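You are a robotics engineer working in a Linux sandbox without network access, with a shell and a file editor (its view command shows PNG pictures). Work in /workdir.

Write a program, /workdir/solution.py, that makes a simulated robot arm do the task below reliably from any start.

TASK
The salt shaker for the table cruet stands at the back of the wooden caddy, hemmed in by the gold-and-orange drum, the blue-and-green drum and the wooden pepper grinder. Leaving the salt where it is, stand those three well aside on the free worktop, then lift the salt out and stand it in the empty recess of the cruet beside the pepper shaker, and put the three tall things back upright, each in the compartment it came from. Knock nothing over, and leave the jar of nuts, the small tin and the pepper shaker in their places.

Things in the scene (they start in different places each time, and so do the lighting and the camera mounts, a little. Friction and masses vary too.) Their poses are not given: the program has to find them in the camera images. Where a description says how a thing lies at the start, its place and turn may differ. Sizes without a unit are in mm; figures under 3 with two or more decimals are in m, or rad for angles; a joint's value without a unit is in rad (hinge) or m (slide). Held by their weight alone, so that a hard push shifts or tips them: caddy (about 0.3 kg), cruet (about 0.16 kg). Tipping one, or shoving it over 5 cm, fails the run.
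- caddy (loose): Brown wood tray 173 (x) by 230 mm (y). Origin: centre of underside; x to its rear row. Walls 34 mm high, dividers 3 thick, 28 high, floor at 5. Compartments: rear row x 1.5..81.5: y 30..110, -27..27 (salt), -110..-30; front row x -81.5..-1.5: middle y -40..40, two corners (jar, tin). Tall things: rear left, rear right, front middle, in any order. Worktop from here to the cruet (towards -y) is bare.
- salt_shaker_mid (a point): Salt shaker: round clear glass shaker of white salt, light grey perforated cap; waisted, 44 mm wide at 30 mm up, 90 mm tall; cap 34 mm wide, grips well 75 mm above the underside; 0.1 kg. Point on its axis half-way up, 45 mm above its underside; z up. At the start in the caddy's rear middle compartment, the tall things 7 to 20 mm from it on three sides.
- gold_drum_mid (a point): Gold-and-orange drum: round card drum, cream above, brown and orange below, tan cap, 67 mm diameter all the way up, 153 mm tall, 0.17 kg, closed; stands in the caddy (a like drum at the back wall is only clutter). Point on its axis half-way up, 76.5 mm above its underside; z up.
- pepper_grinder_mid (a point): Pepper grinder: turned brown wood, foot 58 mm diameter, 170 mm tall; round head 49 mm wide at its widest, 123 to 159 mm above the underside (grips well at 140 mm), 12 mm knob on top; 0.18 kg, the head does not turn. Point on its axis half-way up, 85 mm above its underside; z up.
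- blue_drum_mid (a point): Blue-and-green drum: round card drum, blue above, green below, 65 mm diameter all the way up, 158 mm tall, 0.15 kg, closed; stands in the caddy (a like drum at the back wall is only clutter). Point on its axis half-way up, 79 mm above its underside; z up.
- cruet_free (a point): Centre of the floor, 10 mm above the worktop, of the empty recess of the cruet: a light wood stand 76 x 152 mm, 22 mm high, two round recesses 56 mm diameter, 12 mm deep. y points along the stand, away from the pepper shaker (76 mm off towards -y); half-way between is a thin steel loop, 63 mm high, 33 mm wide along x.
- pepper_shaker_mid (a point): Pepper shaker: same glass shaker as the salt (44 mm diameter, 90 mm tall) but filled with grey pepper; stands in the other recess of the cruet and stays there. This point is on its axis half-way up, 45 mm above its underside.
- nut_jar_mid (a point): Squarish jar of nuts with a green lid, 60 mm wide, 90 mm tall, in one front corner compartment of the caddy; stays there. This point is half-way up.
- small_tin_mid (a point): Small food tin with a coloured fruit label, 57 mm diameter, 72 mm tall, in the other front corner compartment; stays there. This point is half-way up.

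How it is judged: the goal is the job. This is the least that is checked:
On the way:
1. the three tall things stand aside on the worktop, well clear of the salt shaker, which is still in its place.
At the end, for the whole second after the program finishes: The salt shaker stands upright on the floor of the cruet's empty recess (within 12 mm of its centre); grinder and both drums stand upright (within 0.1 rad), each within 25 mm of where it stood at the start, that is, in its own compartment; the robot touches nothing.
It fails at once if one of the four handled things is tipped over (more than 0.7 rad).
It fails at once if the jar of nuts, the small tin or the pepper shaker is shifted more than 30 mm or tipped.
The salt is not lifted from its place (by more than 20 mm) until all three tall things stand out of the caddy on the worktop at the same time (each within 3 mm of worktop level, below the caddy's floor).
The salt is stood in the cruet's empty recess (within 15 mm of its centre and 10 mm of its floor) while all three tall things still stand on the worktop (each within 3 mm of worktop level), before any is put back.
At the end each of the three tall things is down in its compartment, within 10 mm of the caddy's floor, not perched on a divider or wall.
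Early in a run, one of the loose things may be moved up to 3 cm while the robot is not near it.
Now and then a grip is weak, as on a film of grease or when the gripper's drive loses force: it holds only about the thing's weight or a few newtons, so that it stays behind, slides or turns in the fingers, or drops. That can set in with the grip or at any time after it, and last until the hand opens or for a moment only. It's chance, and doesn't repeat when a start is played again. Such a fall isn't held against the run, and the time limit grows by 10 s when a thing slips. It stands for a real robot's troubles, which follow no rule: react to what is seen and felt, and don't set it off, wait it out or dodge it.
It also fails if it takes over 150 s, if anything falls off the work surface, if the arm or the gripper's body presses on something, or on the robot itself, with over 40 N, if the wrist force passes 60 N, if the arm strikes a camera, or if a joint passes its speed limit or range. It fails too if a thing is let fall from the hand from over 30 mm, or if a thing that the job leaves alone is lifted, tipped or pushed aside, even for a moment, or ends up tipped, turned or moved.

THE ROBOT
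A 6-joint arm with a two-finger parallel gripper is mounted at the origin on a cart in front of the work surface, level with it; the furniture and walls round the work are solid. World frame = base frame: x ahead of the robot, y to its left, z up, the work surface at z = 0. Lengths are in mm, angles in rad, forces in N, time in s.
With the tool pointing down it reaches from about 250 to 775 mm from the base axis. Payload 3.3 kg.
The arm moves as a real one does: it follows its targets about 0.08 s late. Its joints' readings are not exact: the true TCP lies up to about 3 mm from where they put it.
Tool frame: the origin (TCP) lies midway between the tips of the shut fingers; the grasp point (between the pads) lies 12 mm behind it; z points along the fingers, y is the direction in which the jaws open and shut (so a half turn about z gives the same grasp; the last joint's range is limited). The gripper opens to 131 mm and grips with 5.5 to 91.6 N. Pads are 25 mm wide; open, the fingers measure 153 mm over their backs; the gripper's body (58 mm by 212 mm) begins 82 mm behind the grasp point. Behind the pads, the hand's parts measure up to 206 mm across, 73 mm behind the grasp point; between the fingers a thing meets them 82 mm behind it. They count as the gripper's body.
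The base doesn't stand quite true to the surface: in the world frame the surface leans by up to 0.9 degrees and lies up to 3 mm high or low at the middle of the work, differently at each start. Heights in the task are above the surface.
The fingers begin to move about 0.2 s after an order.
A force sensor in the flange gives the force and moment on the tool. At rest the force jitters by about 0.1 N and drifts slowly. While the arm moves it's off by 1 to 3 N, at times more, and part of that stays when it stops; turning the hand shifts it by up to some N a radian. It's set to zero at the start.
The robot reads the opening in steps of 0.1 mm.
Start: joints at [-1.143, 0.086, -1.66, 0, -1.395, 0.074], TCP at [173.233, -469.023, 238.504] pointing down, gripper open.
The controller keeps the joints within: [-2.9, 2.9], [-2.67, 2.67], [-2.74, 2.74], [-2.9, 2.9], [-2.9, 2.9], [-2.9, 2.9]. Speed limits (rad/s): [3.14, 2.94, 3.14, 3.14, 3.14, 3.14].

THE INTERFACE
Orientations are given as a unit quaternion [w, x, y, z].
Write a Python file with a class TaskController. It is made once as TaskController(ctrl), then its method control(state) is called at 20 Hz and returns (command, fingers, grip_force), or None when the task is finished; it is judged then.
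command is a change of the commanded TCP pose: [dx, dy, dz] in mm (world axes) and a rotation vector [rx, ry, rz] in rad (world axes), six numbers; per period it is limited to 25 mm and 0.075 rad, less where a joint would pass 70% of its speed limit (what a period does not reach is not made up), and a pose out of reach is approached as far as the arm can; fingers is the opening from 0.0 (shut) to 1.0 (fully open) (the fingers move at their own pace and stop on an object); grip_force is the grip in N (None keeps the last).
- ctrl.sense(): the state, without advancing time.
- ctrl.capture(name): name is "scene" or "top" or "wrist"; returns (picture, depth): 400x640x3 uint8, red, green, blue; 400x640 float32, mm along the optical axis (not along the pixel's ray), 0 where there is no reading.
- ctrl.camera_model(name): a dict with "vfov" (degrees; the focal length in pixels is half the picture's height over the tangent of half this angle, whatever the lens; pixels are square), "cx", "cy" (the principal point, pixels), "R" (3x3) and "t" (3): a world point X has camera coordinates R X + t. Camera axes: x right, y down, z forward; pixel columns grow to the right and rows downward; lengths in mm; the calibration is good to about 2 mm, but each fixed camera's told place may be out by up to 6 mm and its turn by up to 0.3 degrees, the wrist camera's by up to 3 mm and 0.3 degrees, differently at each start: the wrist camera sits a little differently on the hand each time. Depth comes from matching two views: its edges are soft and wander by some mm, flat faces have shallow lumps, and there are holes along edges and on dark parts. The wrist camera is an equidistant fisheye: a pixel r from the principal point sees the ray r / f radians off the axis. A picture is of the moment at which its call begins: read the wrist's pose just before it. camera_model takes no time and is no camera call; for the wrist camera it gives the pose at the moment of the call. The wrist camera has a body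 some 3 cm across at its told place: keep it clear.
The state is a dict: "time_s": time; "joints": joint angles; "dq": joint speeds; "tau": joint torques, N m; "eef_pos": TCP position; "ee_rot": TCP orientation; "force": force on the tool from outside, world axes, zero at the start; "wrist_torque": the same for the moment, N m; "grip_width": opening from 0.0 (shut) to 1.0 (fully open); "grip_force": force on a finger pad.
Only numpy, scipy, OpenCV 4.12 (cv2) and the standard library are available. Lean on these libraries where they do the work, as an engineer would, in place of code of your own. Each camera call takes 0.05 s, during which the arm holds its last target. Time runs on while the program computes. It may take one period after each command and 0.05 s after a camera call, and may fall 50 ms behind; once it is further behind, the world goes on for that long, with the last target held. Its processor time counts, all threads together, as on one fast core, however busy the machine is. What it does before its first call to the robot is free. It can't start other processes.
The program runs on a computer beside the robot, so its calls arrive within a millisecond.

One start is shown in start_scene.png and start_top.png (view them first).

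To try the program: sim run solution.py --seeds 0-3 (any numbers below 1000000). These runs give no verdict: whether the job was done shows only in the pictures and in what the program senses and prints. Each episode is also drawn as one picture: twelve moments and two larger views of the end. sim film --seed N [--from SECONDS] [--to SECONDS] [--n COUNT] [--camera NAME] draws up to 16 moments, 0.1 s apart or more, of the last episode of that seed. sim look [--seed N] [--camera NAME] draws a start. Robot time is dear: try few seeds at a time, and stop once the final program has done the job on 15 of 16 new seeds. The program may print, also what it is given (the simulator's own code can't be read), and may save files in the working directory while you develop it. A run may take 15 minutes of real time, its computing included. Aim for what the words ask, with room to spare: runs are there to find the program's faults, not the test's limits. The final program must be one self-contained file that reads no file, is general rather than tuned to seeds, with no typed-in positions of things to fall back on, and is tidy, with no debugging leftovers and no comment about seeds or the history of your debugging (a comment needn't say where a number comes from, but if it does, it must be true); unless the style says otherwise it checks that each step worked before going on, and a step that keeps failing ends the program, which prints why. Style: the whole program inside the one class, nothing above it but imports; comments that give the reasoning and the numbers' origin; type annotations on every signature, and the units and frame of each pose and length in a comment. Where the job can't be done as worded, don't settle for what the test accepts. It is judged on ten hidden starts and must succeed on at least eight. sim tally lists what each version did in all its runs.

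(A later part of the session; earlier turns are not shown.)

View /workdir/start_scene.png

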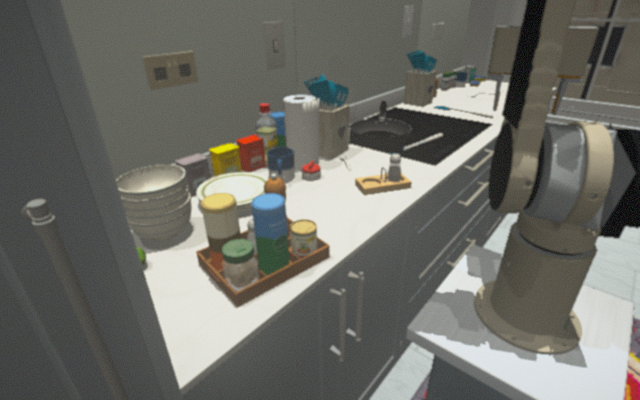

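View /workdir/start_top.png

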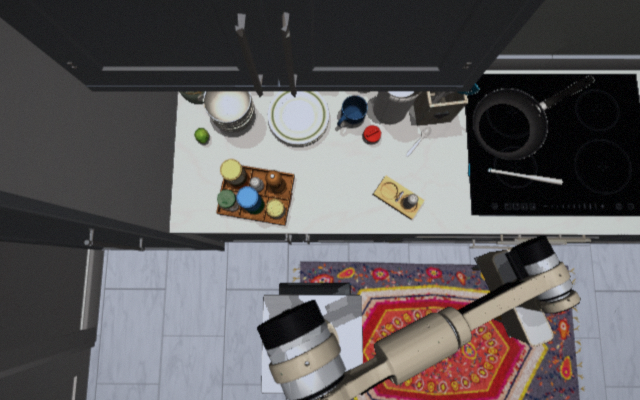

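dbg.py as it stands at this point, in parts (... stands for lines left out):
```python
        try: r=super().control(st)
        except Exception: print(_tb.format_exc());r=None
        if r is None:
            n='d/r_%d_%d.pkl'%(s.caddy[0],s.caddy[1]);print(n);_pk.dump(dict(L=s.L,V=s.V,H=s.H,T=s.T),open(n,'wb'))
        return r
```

```bash
cd /workdir; cat > solution.py <<'E'
from types import SimpleNamespace
from typing import Any, Callable, Generator, Optional

import cv2
import numpy as np
from scipy.ndimage import grey_dilation
from scipy.optimize import least_squares
from scipy.spatial.distance import cdist
from scipy.spatial.transform import Rotation


class TaskController:
    """Stand three tall things aside, move the salt to the cruet, put the three back.

    The top camera gives rough places and the furniture; all that is gripped or aimed at is measured
    by the wrist camera from close above, so that most of the arm's own error cancels. A held thing
    is carried as low as its surroundings allow and watched all the way. If it slips it is stood
    down at the nearest safe place and gripped afresh. Every move is checked by a second look.

    Lengths are in mm and angles in rad. Frames:
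      world  the robot's base frame;
      table  the world frame levelled to the worktop, z the height above it (meant unless stated);
      tool   origin at the TCP, z along the fingers, y along the jaws, x towards the wrist camera;
      caddy  origin at the centre of its underside, x to the rear row.
    A flat "pose" is (x, y, yaw). A thing's `base` is the centre of its underside. The "hand" is the
    point between the pads GRIP_BACK behind the TCP.

    Steps that take robot time are generators, which yield one command per control period.
    """

    class Failed(Exception):
        """A step kept failing; the message says why."""

    Steps = Generator[tuple, None, Any]

    PERIOD = 0.05  # s
    STROKE = 131.0  # full opening of the jaws
    # N. Over ten times any thing's weight, yet a thing that meets a rim should slide in the pads
    # before the wrist feels its 60 N.
    FORCE = 22.0
    # The fingers point this far forward of straight down. That draws the wrist, 330 mm up the tool,
    # 100 mm back from the wall cupboard, and brings the wrist camera nearly above the hand.
    PITCH = 0.32
    CAMERA_AHEAD = 24.0  # at that pitch the wrist camera is this far ahead of the hand
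    GRIP_BACK = 20.0  # near the middle of the 50 mm pads, so a thing can slide some way and stay held
    HOVER = 220.0  # hand height for empty travel: fingertips 20 mm above the grinder in the caddy
    CLEARANCE = 14.0  # under a carried thing; the moving arm strays up to 4 mm from its path

    # height, radius: as the task gives them (the jar's radius allows for its corners).
    # head: radius of the top part. grip: hand height above the base; it keeps the fingertips above
    #   the jar's lid (tall things) and the cruet's loop (salt).
    # band: depth of the slice at the top whose outline is the head's circle.
    # ring, ring_z: radii between which the top's height is read, and that height above the base
    #   (for the domed tops, from profiles taken with the wrist camera).
    KINDS = {
        "gold drum": dict(height=153.0, radius=33.5, head=33.5, grip=124.0, band=8.0, ring=(0, 22), ring_z=153.0),
        "blue drum": dict(height=158.0, radius=32.5, head=32.5, grip=124.0, band=8.0, ring=(0, 22), ring_z=158.0),
        "grinder": dict(height=170.0, radius=29.0, head=24.5, grip=132.0, band=19.0, ring=(9, 14), ring_z=157.0),
        "salt": dict(height=90.0, radius=22.0, head=17.0, grip=83.0, band=12.0, ring=(0, 8), ring_z=88.5),
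        "pepper": dict(height=90.0, radius=22.0, head=17.0, grip=None, band=12.0, ring=(0, 8), ring_z=88.5),
        "jar": dict(height=90.0, radius=35.0, head=28.0, grip=None, band=8.0, ring=(0, 18), ring_z=90.0),
        "tin": dict(height=72.0, radius=28.5, head=28.5, grip=None, band=8.0, ring=(0, 18), ring_z=70.0),
    }

    # The caddy and the cruet as the task describes them: half sizes (x, y), then heights.
    CADDY_HALF, CADDY_WALL, CADDY_FLOOR = np.array([86.5, 115.0]), 34.0, 5.0
    CRUET_HALF, CRUET_TOP, RECESS_FLOOR, LOOP_TOP = np.array([38.0, 76.0]), 22.0, 10.0, 63.0
    # Centre lines of the walls and dividers, caddy frame: middle (x, y), half extent (x, y).
    CADDY_LINES = np.array([
        [84, 0, 0, 112.5], [-84, 0, 0, 112.5], [0, 112.5, 84, 0], [0, -112.5, 84, 0], [0, 0, 0, 112.5],
        [42, 28.5, 42, 0], [42, -28.5, 42, 0], [-42, 41.5, 42, 0], [-42, -41.5, 42, 0]])
    # Compartment centres (x, y), caddy frame.
    SLOTS = {"rear right": (41.5, -70.0), "front middle": (-41.5, 0.0), "rear left": (41.5, 70.0),
             "rear middle": (41.5, 0.0), "front left": (-41.5, 76.5), "front right": (-41.5, -76.5)}
    # Emptied in this order: the one nearest the free worktop first, which opens the way for the rest.
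    TALL_SLOTS = ("rear right", "front middle", "rear left")

    def __init__(self, ctrl: Any) -> None:
        self.ctrl = ctrl
        self.state = ctrl.sense()
        # What has been commanded: TCP position and attitude (world), heading, jaw opening.
        self.tcp = np.array(self.state["eef_pos"], float)
        self.rot = Rotation.from_quat(self.state["ee_rot"], scalar_first=True)
        self.yaw = 0.0
        self.opening = self.STROKE
        # world = level * (table point + ground plane's height there) + origin.
        self.level, self.origin = Rotation.identity(), np.zeros(3)
        self.ground = np.zeros(3)  # (a, b, c) of z = a x + b y + c, fitted to the soundings
        self.soundings: list[np.ndarray] = []  # (x, y, worktop height) from each look
        self.camera_shift = np.zeros(3)  # correction of the wrist camera's place, tool frame
        self.rays: dict[str, np.ndarray] = {}  # per camera, each pixel's ray at unit depth
        # The scene, all filled in from pictures. Bounds: the worktop's front edge, the farthest x
        # for the hand, and the tall unit on the left.
        self.edge_x = self.back_x = self.wall_y = np.nan
        self.caddy, self.cruet = np.full(3, np.nan), np.full(3, np.nan)  # poses
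        self.recess = np.full(2, np.nan)  # (x, y) of the empty recess
        self.things: dict[str, SimpleNamespace] = {}
        self.tall: list[SimpleNamespace] = []  # in the order of TALL_SLOTS
        self.job = self._job()

    def control(self, state: dict) -> Optional[tuple]:
        self.state = state
        try:
            return next(self.job, None)
        except self.Failed as why:
            self._say(f"stopped: {why}")
            return None

    def _say(self, text: str) -> None:
        print(f"{self.state['time_s']:6.1f} s  {text}")

    # ------------------------------------------------------------------ the job

    def _job(self) -> Steps:
        self._overview()
        self._calibrate_wrist()
        yield from self._survey_cruet(level=True)
        yield from self._survey_worktop()
        yield from self._survey_caddy()
        for thing in self.tall:
            yield from self._transfer(thing, self._goal_aside)
        yield from self._transfer(self.things["salt"], self._goal_recess)
        for thing in reversed(self.tall):
            yield from self._transfer(thing, self._goal_home)
        standing = yield from self._survey_caddy()
        for thing in self.tall + [self.things["jar"], self.things["tin"]]:
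            if thing.name not in standing:
                raise self.Failed(f"at the last look the {thing.name} is not seen in its compartment")
        self._say("done")

    # Each _goal_ step looks afresh, since the caddy or the cruet may have been moved meanwhile,
    # and returns where the thing's base is to go (x, y, z).

    def _goal_aside(self, thing: SimpleNamespace) -> Steps:
        if any(other.spot is not None for other in self.tall):  # else both have only just been seen
            yield from self._survey_cruet()
            yield from self._survey_caddy()
        thing.spot = np.append(self._parking_spot(thing), 0.0)
        return thing.spot

    def _goal_recess(self, thing: SimpleNamespace) -> Steps:
        yield from self._survey_cruet()
        if self._in_caddy(thing.base):
            yield from self._survey_caddy()
        return np.append(self.recess, self.RECESS_FLOOR)

    def _goal_home(self, thing: SimpleNamespace) -> Steps:
        yield from self._survey_caddy()
        return self._slot_centre(thing.slot)

    def _transfer(self, thing: SimpleNamespace, find_goal: Callable[[SimpleNamespace], Steps]) -> Steps:
        """Move a thing until it is seen standing at its goal."""
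        for _ in range(5):
            goal = yield from find_goal(thing)
            yield from self._inspect(thing)
            # Badly seated in the caddy, it may be leaning; let go on the worktop it stands up straight.
            target = thing.spot if self._in_caddy(thing.base) and self._in_caddy(goal) else goal
            for _ in range(3):
                hold = yield from self._pick(thing)
                carried = hold is not None and (yield from self._carry(hold, target))
                yield from self._release(thing)
                yield from self._inspect(thing)
                # No compartment or recess leaves a seated thing more than 13 mm of play each way,
                # and the lowest rim to perch on is 12 mm up.
                miss = thing.base - goal
                if np.hypot(*miss[:2]) < 14 and abs(miss[2]) < 4 and thing.lean < 0.08:
                    self._say(f"{thing.name} stands {np.hypot(*miss[:2]):.1f} mm from its goal")
                    return
                if carried or (self._in_caddy(thing.base) and self._in_caddy(target)):
                    break  # not a mere slip: measure the goal again
        raise self.Failed(f"the {thing.name} would not go to its place")

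    def _inspect(self, thing: SimpleNamespace) -> Steps:
        """Hover over a thing and measure it from straight above, searching wider if it is not there."""
        self.opening = 2 * thing.head + 22
        reach = 45.0
        for _ in range(4):
            yield from self._move(np.append(thing.base[:2], self.HOVER), thing.yaw)
            points, _ = yield from self._look(thing.base[:2])
            # Its base can be anywhere from the worktop to the top of the caddy's wall.
            seen = self._locate(points, thing, np.append(thing.base[:2], 14.0), reach, 24.0)
            if seen is None:
                reach = 160.0
                continue
            shift = np.hypot(*(seen.base - thing.base)[:2])
            thing.base, thing.lean, thing.axis = seen.base, np.hypot(*seen.slant), np.append(seen.slant, 1.0)
            if shift < 12:
                return
        raise self.Failed(f"the {thing.name} is not seen standing; it may have toppled")

    # ------------------------------------------------------------------ handling

    def _pick(self, thing: SimpleNamespace) -> Steps:
        """Grip a thing just inspected. Returns the record of the hold, or None if the grip is bad."""
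        point = thing.base + thing.grip * thing.axis
        yield from self._move(np.append(point[:2], self.HOVER))
        yield from self._move(point, speed=200.0, accel=600.0)
        yield from self._wait(0.15)
        self.opening = 0.0
        yield from self._fingers_settle()
        # hang: from the hand to the thing's base. load: where the base is being sent. pace: mm/s.
        hang = thing.base - self._hand()
        hold = SimpleNamespace(thing=thing, hang=hang, first_hang=hang, load=thing.base, pace=0.0,
                               width=self._width(), slipped=False, lost=False)
        self._watch(hold)
        hold.first_hang, hold.slipped = hold.hang, False  # closing may itself shift the thing a little
        if hold.lost or abs(hold.width - 2 * thing.head) > 8 or self.state["grip_force"] < self.FORCE / 2:
            self._say(f"poor grip on the {thing.name}: {hold.width:.0f} mm, {self.state['grip_force']:.0f} N")
            return None
        return hold

    def _watch(self, hold: SimpleNamespace) -> None:
        """Measure how the thing hangs in the hand, and note whether it has slipped or is gone."""
        thing = hold.thing
        points, _ = self._wrist_points(2)
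        hand = self._hand()
        # The search window lies mostly below the last sighting, as that is the way things slide.
        seen = self._locate(points, thing, hand + hold.hang - [0, 0, 12], 14.0, 24.0)
        if seen is not None:
            thing.base = seen.base
            # The sideways reading jitters by 0.5 mm and goes into the commands, so it is smoothed.
            hold.hang = hold.hang + (seen.base - hand - hold.hang) * [0.4, 0.4, 1.0]
        between_pads = (np.hypot(*(points[:, :2] - hand[:2]).T) < thing.head - 3) & (points[:, 2] > hand[2] - 19)
        hold.lost = bool(self._width() < hold.width - 14 or between_pads.sum() < 10)
        # In a sound grip the hang keeps to 0.3 mm in height and 2 mm sideways, and the width to 0.2 mm.
        slide = hold.hang - hold.first_hang
        if not hold.slipped and (hold.lost or seen is None or abs(slide[2]) > 3 or np.hypot(*slide[:2]) > 6
                                 or abs(self._width() - hold.width) > 2.5 or self.state["grip_force"] < self.FORCE / 3):
            hold.slipped = True
            self._say(f"the {thing.name} slips ({-slide[2]:.0f} mm down, grip {self.state['grip_force']:.0f} N)")

    def _carry(self, hold: SimpleNamespace, goal: np.ndarray) -> Steps:
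        """Take the held thing to goal (x, y, z of its base), or to a safe place if it slips or jams.

        Returns False if a slip cut the move short.
        """
        thing = hold.thing
        start = thing.base.copy()
        route = self._route(thing, start, goal)
        # Things start hard against the dividers, so the way back leads to the compartment's centre.
        home = self._slot_centre(thing.slot)
        refuge = home if np.hypot(*(start - home)[:2]) < 25 else np.append(start[:2], start[2] * self._in_caddy(start))
        hold.load = self._hand(commanded=True) + hold.hang
        yield from self._follow(hold, route[:1], gentle=True, until_slip=True)
        if hold.slipped:
            low = thing.base[2] < self.CADDY_WALL
            landing = np.append(thing.base[:2], refuge[2]) if low else refuge
        else:
            yield from self._follow(hold, route[1:], until_slip=True)
            landing = (yield from self._divert(hold, route, refuge, goal)) if hold.slipped else goal
        whole_way = not hold.slipped
        if not (yield from self._set_down(hold, landing)) and landing is goal:
            self._say(f"the {thing.name} meets something above its place; taking it back")
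            yield from self._follow(hold, route[-1:], gentle=True)
            yield from self._follow(hold, route[::-1])
            yield from self._set_down(hold, refuge)
        return whole_way

    def _divert(self, hold: SimpleNamespace, route: np.ndarray, refuge: np.ndarray, goal: np.ndarray) -> Steps:
        """Go along the route (n x 3) to the nearest place where the slipping thing can stand; return it."""
        here = int(np.argmin(np.linalg.norm(route - hold.load, axis=1)))
        free = self._clear_height(hold.thing, route[:, :2], 10.0) == 0
        free[[0, -1]] = True
        ends = np.flatnonzero(free)
        end = ends[np.argmin(np.abs(ends - here - 1))]  # a tie goes to the way it is already moving
        if end > here + 1:
            yield from self._follow(hold, route[here + 1:end + 1])
        elif end < here:
            hold.pace = 0.0
            yield from self._follow(hold, route[end:here + 1][::-1])
        return refuge if end == 0 else goal if end == len(route) - 1 else np.append(hold.load[:2], 0.0)

    def _follow(self, hold: SimpleNamespace, path: np.ndarray, gentle: bool = False, until_slip: bool = False) -> Steps:
        """Take the thing's base along a path (n x 3), with a picture after every command.

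        The hand makes up for any sliding, so the base keeps its clearance. The speed is below that
        at which a dropped shaker would roll over its edge (about 0.3 m/s). Gentle legs are those in
        and out of compartments: the arm strays sideways by about 1 mm per 200 mm/s^2.
        """
        path = np.vstack([hold.load, path])
        along = self._along(path)
        accel, period = 220.0 if gentle else 600.0, 2 * self.PERIOD  # the picture takes a period too
        done = 0.0
        while done < along[-1]:
            if hold.lost or (until_slip and hold.slipped):
                return
            braking = np.sqrt(2 * accel * (along[-1] - done) + (accel * period / 2) ** 2) - accel * period / 2
            hold.pace = min(hold.pace + accel * period, 180.0, max(braking, 15.0))
            done += hold.pace * period
            hold.load = np.array([np.interp(done, along, axis) for axis in path.T])
            yield self._command(hold.load - hold.hang)
            self._watch(hold)
            if gentle and hold.hang[2] - hold.first_hang[2] > 3:  # pushed up through the pads
                break
        hold.pace = 0.0

    def _set_down(self, hold: SimpleNamespace, place: np.ndarray) -> Steps:
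        """Lower the thing on to place (x, y, z of its base). Returns False if it is stopped short."""
        hold.pace = 0.0
        if hold.slipped:  # it may be lower than it was sent, or down already
            hold.load = np.append(hold.load[:2], min(hold.load[2], hold.thing.base[2]))
        hold.first_hang = hold.hang
        yield from self._follow(hold, np.append(place[:2], hold.load[2])[None])
        # Heights are good to about 2 mm, so the last 5 mm are felt for.
        yield from self._follow(hold, np.append(place[:2], min(place[2] + 5, hold.load[2]))[None], gentle=True)
        if hold.lost:
            return True
        if hold.hang[2] - hold.first_hang[2] > 3 and hold.thing.base[2] > place[2] + 8:
            return False
        # The force reading drifts with every move, so it is zeroed here, at rest. At 10 mm/s the
        # arm's lag adds about 10 N to the 2 N that count as contact.
        yield from self._wait(0.15)
        readings = []
        for _ in range(3):
            yield from self._wait(self.PERIOD)
            readings.append(self.state["force"][2])
        point = self._hand(commanded=True)
        while point[2] + hold.hang[2] > place[2] - 5 and self.state["force"][2] - np.mean(readings) < 2.0:
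            point = point - [0, 0, 10.0 * self.PERIOD]
            yield self._command(point)
        yield self._command(point + [0, 0, 0.8])  # take back what the lag overshot
        return True

    def _release(self, thing: SimpleNamespace) -> Steps:
        self.opening = 2 * thing.head + 16
        yield from self._fingers_settle()
        yield from self._move(np.append(self._hand(commanded=True)[:2], self.HOVER), speed=200.0, accel=600.0)

    # ------------------------------------------------------------------ motion

    def _width(self) -> float:
        return self.state["grip_width"] * self.STROKE

    def _ground_at(self, point: np.ndarray) -> np.ndarray:
        """The fitted worktop height under a point (x, y, ...), as a vector (0, 0, z)."""
        return np.array([0, 0, self.ground @ [point[0], point[1], 1]])

    def _hand(self, commanded: bool = False) -> np.ndarray:
        """The hand's position (x, y, z), as read or as last commanded."""
        tcp = self.tcp if commanded else self.state["eef_pos"]
        point = self.level.inv().apply(tcp - self.rot.apply([0, 0, self.GRIP_BACK]) - self.origin)
        return point - self._ground_at(point)

    def _command(self, point: np.ndarray, rot: Optional[Rotation] = None) -> tuple:
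        """One period's command towards a hand position (x, y, z) and a tool attitude (world)."""
        rot = self.rot if rot is None else rot
        hand = self.level.apply(point + self._ground_at(point)) + self.origin
        step = hand + rot.apply([0, 0, self.GRIP_BACK]) - self.tcp
        step *= 24.0 / max(np.linalg.norm(step), 24.0)  # beyond 25 mm the controller would cut it unseen
        turn = (rot * self.rot.inv()).as_rotvec()
        self.tcp, self.rot = self.tcp + step, rot
        return np.append(step, turn), self.opening / self.STROKE, self.FORCE

    def _wait(self, seconds: float) -> Steps:
        for _ in range(round(seconds / self.PERIOD)):
            yield np.zeros(6), self.opening / self.STROKE, self.FORCE

    def _fingers_settle(self) -> Steps:
        yield from self._wait(0.3)  # they start 0.2 s after the order
        for _ in range(30):
            before = self._width()
            yield from self._wait(0.1)
            if abs(self._width() - before) < 0.25:
                return
        raise self.Failed("the fingers do not come to rest")

    def _move(self, point: np.ndarray, yaw: Optional[float] = None, speed: float = 340.0, accel: float = 1100.0) -> Steps:
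        """Move the empty hand straight to point (x, y, z) and heading yaw; mm/s and mm/s^2 at most."""
        self.yaw = self.yaw if yaw is None else yaw
        start, rot = self._hand(commanded=True), self.rot
        attitude = self.level * Rotation.from_euler("xyz", [np.pi, -self.PITCH, self.yaw])
        turn = (attitude * rot.inv()).as_rotvec()
        # Travel and turning both draw on the last joint's speed, so a radian counts as 350 mm more.
        length = max(np.hypot(np.linalg.norm(point - start), 350.0 * np.linalg.norm(turn)), 1e-3)
        speed = min(speed, np.sqrt(length * accel))
        duration = length / speed + speed / accel
        count = int(np.ceil(duration / self.PERIOD))
        times = (np.arange(count) + 0.5) * duration / count
        speeds = np.minimum(speed, accel * np.minimum(times, duration - times))
        for share in np.cumsum(speeds) / speeds.sum():
            yield self._command(start + share * (point - start), Rotation.from_rotvec(share * turn) * rot)

    def _come_to_rest(self) -> Steps:
        """Wait out the arm's lag; if the controller cut a command short, count on from where it is."""
        yield from self._wait(0.25)
        rot = Rotation.from_quat(self.state["ee_rot"], scalar_first=True)
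        if np.linalg.norm(self.state["eef_pos"] - self.tcp) > 2.5 or (rot * self.rot.inv()).magnitude() > 0.015:
            yield from self._wait(0.3)
            self.tcp = np.array(self.state["eef_pos"], float)
            self.rot = Rotation.from_quat(self.state["ee_rot"], scalar_first=True)

    # ------------------------------------------------------------------ planning

    @staticmethod
    def _turn(angle: float) -> np.ndarray:
        return np.array([[np.cos(angle), -np.sin(angle)], [np.sin(angle), np.cos(angle)]])

    @staticmethod
    def _along(path: np.ndarray) -> np.ndarray:
        """Distance along a polyline at each of its points."""
        return np.append(0, np.cumsum(np.linalg.norm(np.diff(path, axis=0), axis=1)))

    def _box_gap(self, xy: np.ndarray, pose: np.ndarray, half: np.ndarray) -> np.ndarray:
        """Distance from points (..., 2) to a rectangle of the given pose and half size; 0 inside."""
        local = (xy - pose[:2]) @ self._turn(pose[2])
        return np.linalg.norm(np.maximum(np.abs(local) - half, 0), axis=-1)

    def _in_caddy(self, point: np.ndarray) -> bool:
        return bool(self._box_gap(point[:2], self.caddy, self.CADDY_HALF) == 0)

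    def _slot_centre(self, slot: str) -> np.ndarray:
        """Centre (x, y, z) of a compartment's floor."""
        return np.append(self.caddy[:2] + self._turn(self.caddy[2]) @ self.SLOTS[slot], self.CADDY_FLOOR)

    def _clear_height(self, thing: SimpleNamespace, xy: np.ndarray, margin: float) -> np.ndarray:
        """Lowest height of a held thing's base at each xy (..., 2) that leaves thing and hand free.

        Anything nearer than margin, seen from above, has to be passed over.
        """
        # The thing, the fingers (tips, then shanks) and the gripper's body as upright discs, for
        # the hand pitched by PITCH: (ahead of the hand, to its left, radius, underside above it).
        parts = [(0, 0, thing.radius, -thing.grip)]
        parts += [(ahead, side * (thing.head + 8), 17, up) for side in (-1, 1) for ahead, up in ((4, -23), (-14, 20))]
        parts += [(-23, left, 40, 54) for left in (-80, -40, 0, 40, 80)]
        # Obstacles as (x, y, radius, top); the cruet's thin loop is three small ones in a row.
        posts = [(*t.base[:2], t.radius, t.base[2] + t.height) for t in self.things.values() if t is not thing]
        posts += [(*(self.cruet[:2] + x * self._turn(self.cruet[2])[:, 0]), 4.0, self.LOOP_TOP) for x in (-13, 0, 13)]
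        posts, flat = np.array(posts), xy.reshape(-1, 2)
        need = np.zeros(len(flat))
        for ahead, left, radius, up in parts:
            lift = posts[:, 3] - thing.grip - up
            high = lift > 0
            if high.any():
                gap = cdist(flat + self._turn(thing.yaw) @ [ahead, left], posts[high, :2]) - posts[high, 2] - radius
                need = np.maximum(need, np.where(gap < margin, lift[high], 0).max(axis=1))
        # The tall things have no business at the cruet and allow for its being moved by 30 mm.
        for pose, half, top, berth in ((self.caddy, self.CADDY_HALF, self.CADDY_WALL, 0.0),
                                       (self.cruet, self.CRUET_HALF, self.CRUET_TOP, 30.0 * (thing.name != "salt"))):
            need = np.maximum(need, top * (self._box_gap(flat, pose, half) < thing.radius + margin + berth))
        return need.reshape(xy.shape[:-1])

    def _route(self, thing: SimpleNamespace, start: np.ndarray, goal: np.ndarray) -> np.ndarray:
        """Path (n x 3) of the thing's base from above start to above goal (each x, y, z).

        It is the best of a fan of cubic Bezier curves. Height costs more than length, because a
        thing that slips from low down is likelier to stay upright.
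        """
        a, b, margin = start[:2], goal[:2], 6.0
        angles = np.arange(12) * np.pi / 6
        arms = np.vstack([np.zeros(2)] + [n * np.column_stack([np.cos(angles), np.sin(angles)]) for n in (90, 190)])
        forward = arms @ (b - a) / max(np.linalg.norm(b - a), 1e-6)
        first, second = a + arms[forward > -30], b + arms[forward < 30]
        u = np.linspace(0, 1, 41)[:, None]
        curves = ((1 - u) ** 3 * a + 3 * u * (1 - u) ** 2 * first[:, None, None]
                  + 3 * u ** 2 * (1 - u) * second[None, :, None] + u ** 3 * b).reshape(-1, len(u), 2)
        # Stay over the worktop, short of the clutter, and with the wrist away from the tall unit.
        low = np.minimum(np.minimum(a, b), [self.edge_x + 45, -np.inf]) - 1
        high = np.maximum(np.maximum(a, b), [self.back_x, self.wall_y - 150]) + 1
        curves = curves[((curves >= low) & (curves <= high)).all(axis=(1, 2))]
        need = self._clear_height(thing, curves, margin)
        steps = np.linalg.norm(np.diff(curves, axis=1), axis=2)
        best = curves[np.argmin(steps.sum(axis=1) + 4 * need.max(axis=1) + (steps * need[:, 1:]).sum(axis=1) / 50)]
        along = self._along(best)
        at = np.linspace(0, along[-1], 61)
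        xy = np.column_stack([np.interp(at, along, axis) for axis in best.T])
        # Rise early enough for the arm's lag, rise and fall once only, and no steeper than 0.9.
        z = grey_dilation(self._clear_height(thing, xy, margin), 5) + self.CLEARANCE
        z = np.minimum(np.maximum.accumulate(z), np.maximum.accumulate(z[::-1])[::-1])
        return np.column_stack([xy, (z - 0.9 * np.abs(at[:, None] - at)).max(axis=1)])

    def _parking_spot(self, thing: SimpleNamespace) -> np.ndarray:
        """Where (x, y) to stand a tall thing, leaving room for those still to come and a lane for the salt."""
        index = [t.name for t in self.tall].index(thing.name)
        parked, waiting = self.tall[:index], len(self.tall) - index
        salt = self.things["salt"].base[:2]
        grid = np.mgrid[self.edge_x + 58:self.back_x - 8:16, self.recess[1] - 40:salt[1]:16].reshape(2, -1).T
        # To the right the wrist's housing, which sticks out sideways, swings towards the cupboard.
        grid = grid[grid[:, 0] - 0.15 * np.minimum(grid[:, 1], 0) < self.back_x]
        from_salt = np.linalg.norm(grid - salt, axis=1)
        body_at_cruet = np.array([self.recess[0] - 23, self.recess[1], self.things["salt"].yaw])
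        # Distances wanted for the centre of a 34 mm radius thing; each mm short costs 10.
        spacing = 115.0  # room for an open finger between two things
        wanted = [(self._box_gap(grid, self.caddy, self.CADDY_HALF), 75.0),
                  (self._box_gap(grid, self.cruet, self.CRUET_HALF), 85.0),
                  (self._box_gap(grid, body_at_cruet, np.array([29.0, 106.0])), 74.0),
                  (from_salt, 200.0)]
        wanted += [(np.linalg.norm(grid - t.base[:2], axis=1), spacing) for t in parked]
        cost = 10 * sum(np.maximum(want - gap, 0) for gap, want in wanted)
        # Lesser wishes: off the salt's straight way, back from the worktop's edge, not far to go.
        cost += np.maximum(85 - cdist(grid, np.linspace(salt, self.recess, 30)).min(axis=1), 0)
        cost += 0.3 * np.maximum(self.edge_x + 90 - grid[:, 0], 0) + 0.05 * from_salt
        keep = np.argsort(cost)[:140]
        grid, cost = grid[keep], cost[keep]
        crowding = 10 * np.maximum(spacing - cdist(grid, grid), 0)
        total = cost
        if waiting > 1:
            total = cost[:, None] + cost + crowding
        if waiting > 2:
            total = total[:, :, None] + cost + crowding[:, None, :] + crowding
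        spots = grid[list(np.unravel_index(np.argmin(total), total.shape))]
        # Far spots are filled first, so that later things need not pass them.
        for spot in spots[np.argsort(spots[:, 1] - 0.3 * spots[:, 0])]:
            if self._clear_height(thing, spot, 4.0) == 0:
                return spot
        raise self.Failed(f"there is no room on the worktop for the {thing.name}")

    # ------------------------------------------------------------------ pictures to points

    def _capture(self, name: str) -> tuple[np.ndarray, np.ndarray, np.ndarray, np.ndarray]:
        """Picture, cleaned depth, and the camera's axes (columns) and position in the world."""
        model = self.ctrl.camera_model(name)
        picture, depth = self.ctrl.capture(name)
        if name not in self.rays:
            focal = depth.shape[0] / 2 / np.tan(np.radians(model["vfov"]) / 2)
            v, u = np.indices(depth.shape)
            x, y = (u - model["cx"]) / focal, (v - model["cy"]) / focal
            off_axis = np.maximum(np.hypot(x, y), 1e-9)
            stretch = np.tan(off_axis) / off_axis if name == "wrist" else 1.0  # equidistant fisheye
            self.rays[name] = np.dstack([x * stretch, y * stretch, np.ones_like(x)]).astype(np.float32)
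        # Soft edges leave points floating between a thing and its background; drop the steep ones.
        depth = cv2.medianBlur(depth, 3)
        depth[cv2.morphologyEx(depth, cv2.MORPH_GRADIENT, np.ones((3, 3), np.uint8)) > 0.07 * depth] = 0
        axes = np.asarray(model["R"]).T
        return picture, depth, axes, -axes @ model["t"]

    def _tool_points(self, stride: int) -> tuple[np.ndarray, np.ndarray]:
        """Wrist camera points (n x 3, tool frame) and their colours, from every stride-th pixel."""
        self.state = self.ctrl.sense()
        picture, depth, axes, eye = self._capture("wrist")
        picture, depth, rays = (a[::stride, ::stride] for a in (picture, depth, self.rays["wrist"]))
        valid = depth > 0
        to_tool = Rotation.from_quat(self.state["ee_rot"], scalar_first=True).inv().as_matrix()
        eye = to_tool @ (eye - self.state["eef_pos"]) + self.camera_shift
        return (rays[valid] * depth[valid, None]) @ (to_tool @ axes).T + eye, picture[valid]

    def _wrist_points(self, stride: int) -> tuple[np.ndarray, np.ndarray]:
        """Wrist camera points (n x 3) and their colours, without the gripper's body and fingers."""
        points, colours = self._tool_points(stride)
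        x, y, z = np.abs(points[:, 0]), np.abs(points[:, 1]), points[:, 2]
        jaw = self._width() / 2
        keep = (z > -80) & ~((z < 10) & (x < 18) & (y > jaw - 2) & (y < jaw + 25))
        to_table = self.level.inv()
        rot = to_table * Rotation.from_quat(self.state["ee_rot"], scalar_first=True)
        tcp = to_table.apply(self.state["eef_pos"] - self.origin)
        return points[keep] @ rot.as_matrix().T + tcp - self._ground_at(tcp), colours[keep]

    def _calibrate_wrist(self) -> None:
        """Find the wrist camera's error along the jaws from the open pads, which are symmetric.

        Its errors in other directions cancel between picking and placing; this one does not,
        because the closing jaws centre the thing.
        """
        x, y, z = np.vstack([self._tool_points(1)[0] for _ in range(2)]).T
        pad = (np.abs(x) < 7) & (z > -42) & (z < -8) & (np.abs(np.abs(y) - self._width() / 2) < 9)
        left, right = y[pad & (y > 0)], y[pad & (y < 0)]
        if min(len(left), len(right)) < 30:
            raise self.Failed("the wrist camera does not see both pads")
        self.camera_shift[1] = -(np.median(left) + np.median(right)) / 2

    def _look(self, xy: np.ndarray, level: bool = False) -> Steps:
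        """Take a wrist picture at rest; returns points (n x 3) and colours, with the worktop round xy at z = 0.

        With level, the table frame is first tilted to the worktop as seen. Otherwise the height
        found goes into the ground plane, which takes up what remains of the slope and the arm's error.
        """
        yield from self._come_to_rest()
        points, colours = self._wrist_points(1)
        bare = points[::20]
        bare = bare[(np.abs(bare[:, :2] - xy).max(axis=1) < 220) & (np.abs(bare[:, 2]) < 16)
                    & (bare[:, 0] > self.edge_x + 15) & (self._box_gap(bare[:, :2], self.caddy, self.CADDY_HALF) > 15)]
        if len(bare) < 100:
            raise self.Failed("the wrist camera does not see the worktop")
        if level:
            rows = np.column_stack([bare[:, :2] - xy, np.ones(len(bare))])
            a, b, c = least_squares(lambda p: rows @ p - bare[:, 2], np.zeros(3), loss="cauchy").x
            tilt, pivot = Rotation.from_rotvec([b, -a, 0]), np.append(xy, 0)
            shift = pivot + [0, 0, c] - tilt.apply(pivot)
            self.origin, self.level = self.origin + self.level.apply(shift), self.level * tilt
            return (points - shift) @ tilt.as_matrix(), colours
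        height, hand = np.median(bare[:, 2]), self._hand()
        self.soundings.append(np.append(hand[:2], height + self._ground_at(hand)[2]))
        mean = np.mean(self.soundings, axis=0)
        spread = np.array(self.soundings) - mean
        # The ridge term keeps the slope near zero until soundings lie over 50 mm apart.
        slope = np.linalg.solve(spread[:, :2].T @ spread[:, :2] + 50.0 ** 2 * np.eye(2), spread[:, :2].T @ spread[:, 2])
        self.ground = np.append(slope, mean[2] - slope @ mean[:2])
        return points - [0, 0, height], colours

    # ------------------------------------------------------------------ shapes in points

    @staticmethod
    def _patch(points: np.ndarray, near: np.ndarray, least: float) -> np.ndarray:
        """Those points (n x 3) that form, seen from above, the patch of at least `least` mm^2 nearest to `near` (x, y)."""
        if len(points) == 0:
            return points
        cell, corner = 2.5, points[:, :2].min(axis=0)  # cells wider than the points' spacing
        index = tuple(((points[:, :2] - corner) / cell).astype(int).T)
        image = np.zeros((index[0].max() + 1, index[1].max() + 1), np.uint8)
        image[index] = 1
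        count, labels, stats, middles = cv2.connectedComponentsWithStats(image)
        distance = np.linalg.norm(middles[:, ::-1] * cell + corner - near, axis=1)
        big = [i for i in range(1, count) if stats[i, cv2.CC_STAT_AREA] * cell ** 2 >= least]
        return points[labels[index] == min(big, key=distance.__getitem__, default=-1)]

    @staticmethod
    def _circle(xy: np.ndarray, radius: float) -> tuple[np.ndarray, float]:
        """Centre (x, y) and radius of the outline of a filled disc of points, of about the given radius.

        The outline is the outermost point of each 10 degree sector; the robust loss sets aside
        sectors that the gripper or a neighbour hides.
        """
        centre = (xy.min(axis=0) + xy.max(axis=0)) / 2
        offset = xy - centre
        sector = np.floor(np.degrees(np.arctan2(offset[:, 1], offset[:, 0])) / 10)
        order = np.lexsort((-np.hypot(*offset.T), sector))
        rim = xy[order[np.unique(sector[order], return_index=True)[1]]]
        fit = least_squares(lambda p: np.hypot(*(rim - p[:2]).T) - p[2], np.append(centre, radius - 1),
                            loss="cauchy", f_scale=0.8, xtol=1e-4, max_nfev=15).x
        return fit[:2], fit[2]

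    def _locate(self, points: np.ndarray, thing: SimpleNamespace, base: np.ndarray,
                reach: float, rise: float) -> Optional[SimpleNamespace]:
        """Find a standing thing by its top, its base within reach (sideways) and rise (height) of base.

        Returns its base (x, y, z) and slant (its axis's x, y per unit height), or None.
        """
        top = base[2] + thing.ring_z
        points = points[(points[:, 2] > top - rise - thing.band) & (points[:, 2] < base[2] + thing.height + rise)]
        points = points[np.hypot(*(points[:, :2] - base[:2] - thing.height * thing.axis[:2]).T) < thing.head + reach]
        for other in self.things.values():
            if other is not thing:
                points = points[(np.hypot(*(points[:, :2] - other.base[:2]).T) > other.radius + 3)
                                | (points[:, 2] > other.base[2] + other.height + 5)]
        head = self._patch(points, base[:2], 0.3 * np.pi * thing.head ** 2)
        if len(head) < 30:
            return None
        # Only a drum's flat lid tells its slant, and only beyond the 0.02 or so that is depth error.
        slant, middle = np.zeros(2), np.median(head, axis=0)
        lid = head[np.hypot(*(head - middle)[:, :2].T) < 0.5 * thing.head]
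        if "drum" in thing.name and len(lid) > 20:
            rows = np.column_stack([(lid - middle)[:, :2], np.ones(len(lid))])
            slope = np.linalg.lstsq(rows, lid[:, 2], rcond=None)[0][:2]
            slant = -slope * (0.04 < np.hypot(*slope) < 0.7)
        level = head[:, 2] + (head - middle)[:, :2] @ slant
        head = head[level > np.percentile(level, 80) - thing.band]
        centre, radius = self._circle(head[:, :2], thing.head)
        distance = np.hypot(*(head[:, :2] - centre).T)
        ring = head[(distance >= thing.ring[0]) & (distance <= thing.ring[1])]
        if abs(radius - thing.head) > 5 or len(ring) < 10:
            return None
        top = np.median(ring[:, 2] + (ring[:, :2] - centre) @ slant)
        axis = np.append(slant, 1.0) / np.hypot(1.0, np.hypot(*slant))
        return SimpleNamespace(base=np.append(centre, top) - thing.ring_z * axis, slant=slant)

    def _line_gap(self, local: np.ndarray) -> np.ndarray:
        """Distance from points (..., 2; caddy frame) to the nearest wall or divider."""
        beyond = np.maximum(np.abs(local[..., None, :] - self.CADDY_LINES[:, :2]) - self.CADDY_LINES[:, 2:], 0)
        return np.sqrt((beyond ** 2).sum(axis=-1).min(axis=-1))

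    def _fit_caddy(self, points: np.ndarray) -> Optional[np.ndarray]:
        """The caddy's pose from the tops of its walls and dividers (28 to 34 mm up), or None."""
        rim = points[(points[:, 2] > 22) & (points[:, 2] < 38), :2]
        rim = rim[self._box_gap(rim, self.caddy, self.CADDY_HALF) < 50]
        if len(rim) < 200:
            return None
        rim = rim[::max(len(rim) // 600, 1)]
        # Match a drawing of the lines, in 2 mm cells, within 40 mm and 0.6 rad of the last pose.
        drawing = self._line_gap(np.moveaxis(np.mgrid[-100:101:2, -130:131:2], 0, -1)) < 2.6
        drawing = cv2.GaussianBlur(drawing.astype(np.float32), (0, 0), 1)
        matches = []
        for angle in self.caddy[2] + np.linspace(-0.6, 0.6, 41):
            local = (rim - self.caddy[:2]) @ self._turn(angle)
            image = np.histogram2d(*local.T, bins=(np.arange(-141, 142, 2), np.arange(-171, 172, 2)))[0] > 0
            _, score, _, (col, row) = cv2.minMaxLoc(cv2.matchTemplate(image.astype(np.float32), drawing, cv2.TM_CCORR))
            matches.append((score, *(self.caddy[:2] + self._turn(angle) @ [2 * row - 40, 2 * col - 40]), angle))
        fit = least_squares(lambda p: self._line_gap((rim - p[:2]) @ self._turn(p[2])), max(matches)[1:],
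                            loss="cauchy", f_scale=2.5, x_scale=[1, 1, 0.01], xtol=1e-5, max_nfev=20)
        return fit.x if np.mean(fit.fun < 4) > 0.55 else None  # a true fit explains about 85% of the points

    # ------------------------------------------------------------------ surveys

    def _overview(self) -> None:
        """From the top camera: the furniture's bounds and, to some 15 mm, where the caddy and cruet are."""
        picture, depth, axes, eye = self._capture("top")
        cloud = (self.rays["top"] * depth[..., None]) @ axes.T + eye
        x, y, z = np.moveaxis(cloud, -1, 0)
        valid = depth > 0
        ahead = valid & (x > 250) & (np.abs(y) < 250)  # beyond the cart, and clear of the parked arm
        worktop = ahead & (np.abs(z) < 15)
        self.edge_x = np.percentile(x[worktop], 0.5)
        handles_x = np.percentile(x[ahead & (x > self.edge_x) & (z > 450)], 0.5)
        self.wall_y = np.percentile(y[valid & (x > self.edge_x) & (x < handles_x - 20) & (y > 0) & (z > 250)], 2)
        # The wrist is 100 mm behind the hand and 45 mm in radius; this leaves 20 mm to the handles.
        self.back_x = handles_x + 35
        work = valid & (x > self.edge_x - 30) & (x < handles_x + 60) & (y < self.wall_y - 30) & (np.hypot(x, y) < 775)
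        # Only the three in the caddy stand 125 to 195 mm high there, and they span it evenly.
        tall = self._blobs(work & (z > 125) & (z < 195), cloud, 40)[:3]
        if not tall:
            raise self.Failed("the top camera does not find the tall things")
        self.caddy = np.append(np.percentile(np.vstack(tall)[:, :2], [2, 98], axis=0).mean(axis=0), 0.0)
        # The cruet is too low for this camera's depth, but is the one wood-coloured patch on its side.
        hue, saturation, value = cv2.split(cv2.cvtColor(picture, cv2.COLOR_RGB2HSV))
        wood = (hue > 5) & (hue < 32) & (saturation > np.median(saturation[worktop]) + 40) & (value > 60)
        boards = self._blobs(work & wood & (z < 50) & (z > -10) & (y < self.caddy[1] - 190), cloud, 150)
        if not boards:
            raise self.Failed("the top camera does not find the cruet")
        self.cruet = np.append(cv2.minAreaRect(boards[0][:, :2].astype(np.float32))[0], 0.0)
        self.recess = self.cruet[:2]

    @staticmethod
    def _blobs(mask: np.ndarray, cloud: np.ndarray, least: int) -> list[np.ndarray]:
        """The points of each connected region of at least `least` pixels, largest first."""
        count, labels, stats, _ = cv2.connectedComponentsWithStats(mask.astype(np.uint8))
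        blobs = [cloud[labels == i] for i in range(1, count) if stats[i, cv2.CC_STAT_AREA] >= least]
        return sorted(blobs, key=len, reverse=True)

    def _new_thing(self, name: str, base: np.ndarray, slot: Optional[str] = None) -> SimpleNamespace:
        """Record a thing at base (x, y, z). yaw: the hand's heading for it; spot: where it is stood aside."""
        # With the jaws along the caddy's rows the fingers pass above the low things, not beside the
        # tall ones. At the rear left the hand turns further, to swing the wrist off the tall unit.
        yaw = max(self.caddy[2], 0.35) if slot == "rear left" else self.caddy[2]
        self.things[name] = SimpleNamespace(name=name, base=base, slot=slot, yaw=yaw, spot=None, lean=0.0,
                                            axis=np.array([0.0, 0.0, 1.0]), **self.KINDS[name])
        return self.things[name]

    def _survey_worktop(self) -> Steps:
        """Level the table frame on the bare worktop, and find where the clutter behind it begins."""
        middle = (self.caddy[:2] + self.cruet[:2]) / 2
        yield from self._move(np.append(middle, self.HOVER), 0.0)
        points, _ = yield from self._look(middle, level=True)
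        xy = points[points[:, 2] > 15, :2]
        clutter = xy[(xy[:, 0] > middle[0]) & (xy[:, 1] > self.recess[1] - 60) & (xy[:, 1] < self.wall_y - 60)
                     & (self._box_gap(xy, self.caddy, self.CADDY_HALF) > 65)
                     & (self._box_gap(xy, self.cruet, self.CRUET_HALF) > 45)]
        if len(clutter) > 100:  # the nearest 50 points may be strays; 46 mm is a drum's radius and a gap
            self.back_x = min(self.back_x, np.sort(clutter[:, 0])[50] - 46)

    def _survey_cruet(self, level: bool = False) -> Steps:
        """Measure the cruet's pose and its empty recess from above."""
        self.opening = self.STROKE  # keeps the fingers out of the view
        for _ in range(4):
            aim = self.recess
            yield from self._move(np.append(aim - [self.CAMERA_AHEAD + 15, 0], self.HOVER), 0.0)
            points, _ = yield from self._look(aim, level)
            points = points[np.hypot(*(points[:, :2] - self.cruet[:2]).T) < 135]
            board = self._patch(points[np.abs(points[:, 2] - self.CRUET_TOP) < 4.5], self.cruet[:2], 2500)
            if len(board) < 500:
                continue
            centre, size, angle = cv2.minAreaRect(board[:, :2].astype(np.float32))
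            centre, angle = np.array(centre), np.radians(angle) + np.pi / 2 * (size[0] > size[1])
            cap = points[(np.abs(points[:, 2] - 95) < 10) & (self._box_gap(points[:, :2], np.append(centre, angle), self.CRUET_HALF) == 0)]
            if np.abs(np.sort(size) - 2 * self.CRUET_HALF).max() > 12 or len(cap) < 30:
                continue
            # The empty recess is 38 mm from the middle, on the side away from the pepper's cap.
            pepper_side = self.things["pepper"].base[:2] if "pepper" in self.things else np.median(cap[:, :2], axis=0)
            if (pepper_side - centre) @ self._turn(angle)[:, 1] > 0:
                angle += np.pi
            to_recess = 38 * self._turn(angle)[:, 1]
            self.cruet, self.recess = np.append(centre, angle), centre + to_recess
            self._new_thing("pepper", np.append(centre - to_recess, self.RECESS_FLOOR))
            near = np.hypot(*(points[:, :2] - self.recess).T) < 33
            floor = points[near & (np.abs(points[:, 2] - self.RECESS_FLOOR) < 6)]
            # The recess's own outline is the better measure, unless something hides part of it.
            if len(floor) > 200:
                middle, radius = self._circle(floor[:, :2], 28.0)
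                if abs(radius - 28) < 2 and np.hypot(*(middle - self.recess)) < 4:
                    self.recess = middle
            if level or np.hypot(*(self.recess - aim)) < 20:  # the first look is for planning only
                return
        raise self.Failed("the cruet is not to be made out")

    def _survey_caddy(self) -> Steps:
        """Measure the caddy and what is in it from above; returns the names of the things seen seated."""
        self.opening = self.STROKE
        for _ in range(4):
            before = self.caddy
            # The camera goes over the front row, since the gripper hides what is behind it.
            yield from self._move(np.append(before[:2] - [self.CAMERA_AHEAD + 45, 0], self.HOVER), 0.0)
            points, colours = yield from self._look(before[:2])
            pose = self._fit_caddy(points)
            if pose is None:
                continue
            inside = [t for t in self.things.values() if self._in_caddy(t.base)]
            self.caddy = pose
            for thing in inside:  # they go where the caddy goes
                xy = pose[:2] + self._turn(pose[2] - before[2]) @ (thing.base[:2] - before[:2])
                thing.base = np.append(xy, thing.base[2])
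            if np.hypot(*(pose - before)[:2]) > 20:
                continue  # look again from squarely above
            if not self.tall:
                inside = self._name_things(points, colours)
            seated = []
            for thing in inside:
                seen = self._locate(points, thing, np.append(thing.base[:2], self.CADDY_FLOOR), 18.0, 6.0)
                if seen is not None:
                    thing.base = seen.base
                    seated.append(thing.name)
            if self.tall:
                return seated
        raise self.Failed("the caddy and its contents are not to be made out")

    def _name_things(self, points: np.ndarray, colours: np.ndarray) -> list[SimpleNamespace]:
        """Tell what stands in each compartment, by the height, width and colour of its top; [] if unclear."""
        names = {}
        for slot in self.SLOTS:
            distance = np.hypot(*(points[:, :2] - self._slot_centre(slot)[:2]).T)
            on_top = (distance < 22) & (points[:, 2] > 60)
            if on_top.sum() < 30:
                return []
            top = np.percentile(points[on_top, 2], 80)
            if slot in self.TALL_SLOTS:
                # Head radius 24.5 against 32.5 or more.
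                narrow = self._circle(points[(distance < 44) & (points[:, 2] > top - 8), :2], 30.0)[1] < 27.5
                red, _, blue = np.median(colours[on_top & (points[:, 2] > top - 10)], axis=0)
                names[slot] = "grinder" if narrow else "blue drum" if blue > red else "gold drum"
            else:  # tops at 95 against 77 mm
                names[slot] = "salt" if slot == "rear middle" else "jar" if top > 86 else "tin"
        if len(set(names.values())) < len(names):
            return []
        things = [self._new_thing(name, self._slot_centre(slot), slot) for slot, name in names.items()]
        self.tall = [self.things[names[slot]] for slot in self.TALL_SLOTS]
        return things
E
cat > dbg.py <<'E'

import pickle as _pk, traceback as _tb, random as _rd
_Base = TaskController
class _Ctrl:
    def __init__(s,c,o): s.c=c;s.o=o;s.camera_model=c.camera_model;s.capture=c.capture
    def sense(s): return s.o.fake(s.c.sense())
class TaskController(_Base):
    def __init__(s, ctrl):
        np.set_printoptions(suppress=True,precision=1);s.L=[];s.V=[];s.H=[];s.ev=None;s.loose=False;s.n=0;s.left=NFAULT;s.verbose=False
        super().__init__(_Ctrl(ctrl,s))
    def fake(s,st):
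        if s.loose: st=dict(st);st['grip_force']=s.FORCE
        return st
    def _look(s,*a,**k):
        r=yield from super()._look(*a,**k)
        k=(r[0][:,2]>-10)&(abs(r[0][:,:2]-a[0]).max(1)<200);s.V=s.V[-4:]+[(s.state['time_s'],r[0][k].astype(np.float32),r[1][k])];return r
    def _inspect(s,t):
        yield from super()._inspect(t)
        if s.verbose or t.lean>0: s._say(f'  see {t.name} {t.base} lean {t.lean:.2f}')
    def _carry(s,h,g):
        s.n+=1;s.verbose=False
        if s.left and _rd.random()<PFAULT:
            s.left-=1;m=_rd.choice(MODES);s.ev=dict(m=m,t=s.state['time_s']+(-1 if m=='stay' else _rd.uniform(.3,3.2)),w=h.width,k=0);s.verbose=True
            if m=='jam': s.ev=None;g=g+[0,14 if g[2]>0 else 0,0]
            s._say(f'  INJECT {m} {h.thing.name} {h.thing.base} -> {g} {s.ev}')
        r=yield from super()._carry(h,g);s.ev=None
        return r
    def _watch(s,h):
        super()._watch(h)
        s.H.append((s.state['time_s'],h.thing.name,h.hang.copy(),h.thing.base.copy(),s._hand(),s._width(),s.state['grip_force'],s.state['force'].copy()))
        if h.slipped: s.verbose=True;s._say(f'    base {h.thing.base} hang {h.hang} w {s._width():.1f} F {s.state["grip_force"]:.1f} lost {h.lost}')
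    def control(s,st):
        s.L.append((st,s.opening))
        try: r=super().control(s.fake(st))
        except Exception: print(_tb.format_exc());r=None
        if r is None:
            n='d/r_%d_%d.pkl'%(s.caddy[0],s.caddy[1]);print(n);_pk.dump(dict(L=s.L,V=s.V,H=s.H,things=s.things),open(n,'wb'));return r
        e=s.ev
        if s.opening>0: s.loose=False
        if e and s.opening==0 and st['time_s']>e['t']:
            e['k']+=1;s.loose=True
            if e['m']!='moment' or e['k']<=1: r=(r[0],(e['w']+1.2)/131,r[2])
        return r
E
mk(){ cat solution.py > dev.py; echo "NFAULT=$1;PFAULT=$2;MODES=$3" >> dev.py; cat dbg.py >> dev.py; }; declare -f mk > mk.sh
mk 3 0.6 "['stay','moment','jam','moment']"; time sim run dev.py --seeds 6-8 | cut -c1-170
```

```text
seed 6: ran (103.02 s, 0.27 s of it while the program computed)
  peaks (forces smoothed over 0.04 s; joint_speed as a share of its limit): {'wrist_N': 12.07, 'joint_speed': 0.45}
  printed:
       8.0 s    INJECT moment grinder [534.8 157.1   5.2] -> [ 542.6 -239.4    0. ] {'m': 'moment', 't': 11.051840200519095, 'w': 47.18516542155817, 'k': 0}
      11.5 s  the grinder slips (7 mm down, grip 22 N)
      11.5 s      base [ 542.5 -239.6    6.6] hang [   0.5    0.1 -138.9] w 47.3 F 22.0 lost False
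      11.6 s      base [ 543.2 -240.3    4.1] hang [   0.5   -0.  -138.9] w 47.3 F 22.0 lost False
      11.7 s      base [ 543.3 -240.     4.1] hang [   0.5    0.  -138.9] w 47.3 F 22.0 lost False
      14.4 s    see grinder [ 539.7 -242.3   -0.2] lean 0.00
      14.4 s  grinder stands 4.1 mm from its goal
      18.5 s    see blue drum [451.7 215.5   4.9] lean 0.00
      21.1 s  the blue drum slips (0 mm down, grip 22 N)
      21.1 s      base [452.  216.9  74.4] hang [   0.5    0.5 -124.5] w 64.2 F 22.0 lost False
      21.2 s      base [452.3 216.4  86.5] hang [   0.6    0.3 -124.5] w 64.2 F 22.0 lost False
      21.3 s      base [450.4 216.9  79.7] hang [   0.7    0.3 -124.5] w 64.2 F 22.0 lost False
      21.4 s      base [448.3 215.3  74.2] hang [   0.7    0.2 -124.5] w 64.2 F 22.0 lost False
      21.5 s      base [449.2 215.9  70.3] hang [   0.7    0.1 -124.6] w 64.2 F 22.0 lost False
      21.6 s      base [448.8 216.4  62.9] hang [   0.5    0.1 -124.5] w 64.2 F 22.0 lost False
      21.7 s      base [448.4 216.7  53. ] hang [   0.5    0.2 -124.5] w 64.2 F 22.0 lost False
      21.8 s      base [448.4 216.6  41.4] hang [   0.5    0.3 -124.5] w 64.2 F 22.0 lost False
      21.9 s      base [448.2 216.6  30.2] hang [   0.6    0.4 -124.5] w 64.2 F 22.0 lost False
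      22.0 s      base [448.2 216.3  21.5] hang [   0.7    0.4 -124.5] w 64.2 F 22.0 lost False
      22.1 s      base [448.7 216.4  15.5] hang [   0.8    0.4 -124.5] w 64.2 F 22.0 lost False
      22.2 s      base [448.9 216.6  11.8] hang [   1.     0.5 -124.5] w 64.2 F 22.0 lost False
      25.0 s    see blue drum [448.  216.8   4.9] lean 0.00
      26.6 s    INJECT jam blue drum [449.1 217.    5. ] -> [ 574.6 -127.5    0. ] None
      33.5 s    see blue drum [ 574.5 -127.8   -0.4] lean 0.00
      33.5 s  blue drum stands 0.4 mm from its goal
      38.3 s    see gold drum [528.4 285.6   5. ] lean 0.00
      46.0 s  gold drum stands 0.7 mm from its goal
      52.8 s    INJECT moment salt [525.8 221.4   5.2] -> [ 445.2 -327.6   10. ] {'m': 'moment', 't': 55.50965405788599, 'w': 32.58922091782284, 'k': 0}
      56.0 s  the salt slips (35 mm down, grip 22 N)
      56.0 s      base [ 469.7 -165.4    2.9] hang [   1.3    0.8 -118.2] w 28.7 F 22.0 lost True
      58.1 s    see salt [ 471.5 -157.2   -0.3] lean 0.00
      65.5 s  salt stands 0.2 mm from its goal
      76.9 s  gold drum stands 0.9 mm from its goal
      88.7 s  blue drum stands 1.1 mm from its goal
     100.2 s  grinder stands 0.9 mm from its goal
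     101.6 s  done
    d/r_490_217.pkl
seed 7: ran (90.82 s, 0.37 s of it while the program computed)
  peaks (forces smoothed over 0.04 s; joint_speed as a share of its limit): {'wrist_N': 15.06, 'joint_speed': 0.55}
  printed:
      14.1 s  grinder stands 1.0 mm from its goal
      26.2 s  gold drum stands 1.7 mm from its goal
      32.2 s    INJECT moment blue drum [547.4 270.8   5.5] -> [417.3  27.9   0. ] {'m': 'moment', 't': 35.26064180253845, 'w': 64.1718249733191, 'k': 0}
      37.9 s    see blue drum [416.1  27.   -0.1] lean 0.00
      37.9 s  blue drum stands 1.5 mm from its goal
      42.4 s    see salt [519.3 210.9   5.1] lean 0.00
      51.5 s  salt stands 1.2 mm from its goal
      56.5 s    INJECT moment blue drum [417.5  27.5   0.2] -> [546.  273.4   5. ] {'m': 'moment', 't': 58.21374795357176, 'w': 64.04599786552828, 'k': 0}
      58.7 s  the blue drum slips (21 mm down, grip 22 N)
      58.7 s      base [531.8 238.4  28.7] hang [   0.     0.4 -144.7] w 64.3 F 22.0 lost False
      58.8 s      base [536.8 255.9  30.8] hang [  -0.4    0.3 -144.7] w 64.3 F 22.0 lost False
      58.9 s      base [542.3 267.9  45.6] hang [  -0.5    0.2 -144.7] w 64.3 F 22.0 lost False
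      59.0 s      base [548.4 275.1  51.8] hang [  -0.6    0.2 -144.8] w 64.3 F 22.0 lost False
      59.1 s      base [547.7 274.6  49.7] hang [  -0.6    0.2 -144.7] w 64.3 F 22.0 lost False
      59.2 s      base [545.4 273.7  47.7] hang [  -0.9    0.1 -144.7] w 64.3 F 22.0 lost False
      59.3 s      base [545.8 273.2  42.7] hang [  -0.7    0.1 -144.7] w 64.3 F 22.0 lost False
      59.4 s      base [545.9 273.4  35.4] hang [  -0.7    0.1 -144.7] w 64.3 F 22.0 lost False
      59.5 s      base [545.8 273.2  26.1] hang [  -0.6    0.2 -144.7] w 64.3 F 22.0 lost False
      59.6 s      base [545.6 272.6  17.9] hang [  -0.5    0.1 -144.7] w 64.3 F 22.0 lost False
      59.7 s      base [545.3 272.8  12.8] hang [  -0.6    0.2 -144.7] w 64.3 F 22.0 lost False
      59.8 s      base [545.9 273.   10.4] hang [  -0.6    0.2 -144.7] w 64.3 F 22.0 lost False
      62.4 s    see blue drum [545.9 269.4   5. ] lean 0.00
      62.4 s  blue drum stands 4.0 mm from its goal
      65.0 s    see gold drum [447.7 -83.6  -0.2] lean 0.00
      73.2 s  gold drum stands 1.7 mm from its goal
      77.4 s    INJECT stay grinder [ 417.  -195.6    0.2] -> [522.9 136.3   5. ] {'m': 'stay', 't': 76.4167, 'w': 47.562646744930625, 'k': 0}
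      77.8 s  the grinder slips (6 mm down, grip 22 N)
      77.8 s      base [ 416.1 -194.4    3.7] hang [   0.6    0.1 -138.2] w 48.7 F 22.0 lost False
      77.9 s      base [ 417.6 -195.6    7.8] hang [   0.7   -0.  -138.2] w 48.8 F 22.0 lost False
      80.5 s    see grinder [ 417.2 -192.3   -0.1] lean 0.00
      88.3 s  grinder stands 1.2 mm from its goal
      89.4 s  done
    d/r_493_211.pkl
seed 8: ran (96.61 s, 0.26 s of it while the program computed)
  peaks (forces smoothed over 0.04 s; joint_speed as a share of its limit): {'wrist_N': 10.37, 'joint_speed': 0.45}
  printed:
       7.9 s    INJECT jam gold drum [487.1 176.6   3.7] -> [ 557.3 -179.3    0. ] None
      14.3 s    see gold drum [ 557.  -180.1   -1.3] lean 0.00
      14.3 s  gold drum stands 0.8 mm from its goal
      18.4 s    see grinder [403.2 232.2   4.2] lean 0.00
      26.8 s  grinder stands 0.4 mm from its goal
      33.1 s    INJECT moment blue drum [472.2 307.3   4.1] -> [573.3  61.    0. ] {'m': 'moment', 't': 35.15100318656245, 'w': 64.29765208110993, 'k': 0}
      35.5 s  the blue drum slips (4 mm down, grip 22 N)
      35.5 s      base [594.1 159.5   8.6] hang [   0.6    0.7 -128.1] w 65.1 F 22.0 lost False
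      35.6 s      base [590.6 141.7  -0.5] hang [  -0.1    0.3 -137.5] w 64.4 F 22.0 lost False
      35.8 s      base [591.9 139.9  -0.9] hang [  -0.5    0.1 -137.5] w 64.4 F 22.0 lost False
      38.7 s    see blue drum [592.1 145.1  -1.1] lean 0.00
      40.4 s    INJECT moment blue drum [592.1 145.7  -1.4] -> [573.3  61.    0. ] {'m': 'moment', 't': 42.85850501670073, 'w': 64.29765208110993, 'k': 0}
      45.0 s    see blue drum [573.3  60.7  -1.1] lean 0.00
      45.0 s  blue drum stands 0.3 mm from its goal
      50.0 s    see salt [472.4 241.4   4.7] lean 0.00
      59.6 s  salt stands 0.5 mm from its goal
      71.1 s  blue drum stands 0.1 mm from its goal
      82.6 s  grinder stands 0.3 mm from its goal
      94.1 s  gold drum stands 0.2 mm from its goal
      95.2 s  done
    d/r_439_236.pkl
seed 6 drawn, picture: /workdir/pics/film_18_6.png
seed 7 drawn, picture: /workdir/pics/film_18_7.png
seed 8 drawn, picture: /workdir/pics/film_18_8.png
3 run

real	11m4.518s
user	0m0.033s
sys	0m0.009s
```

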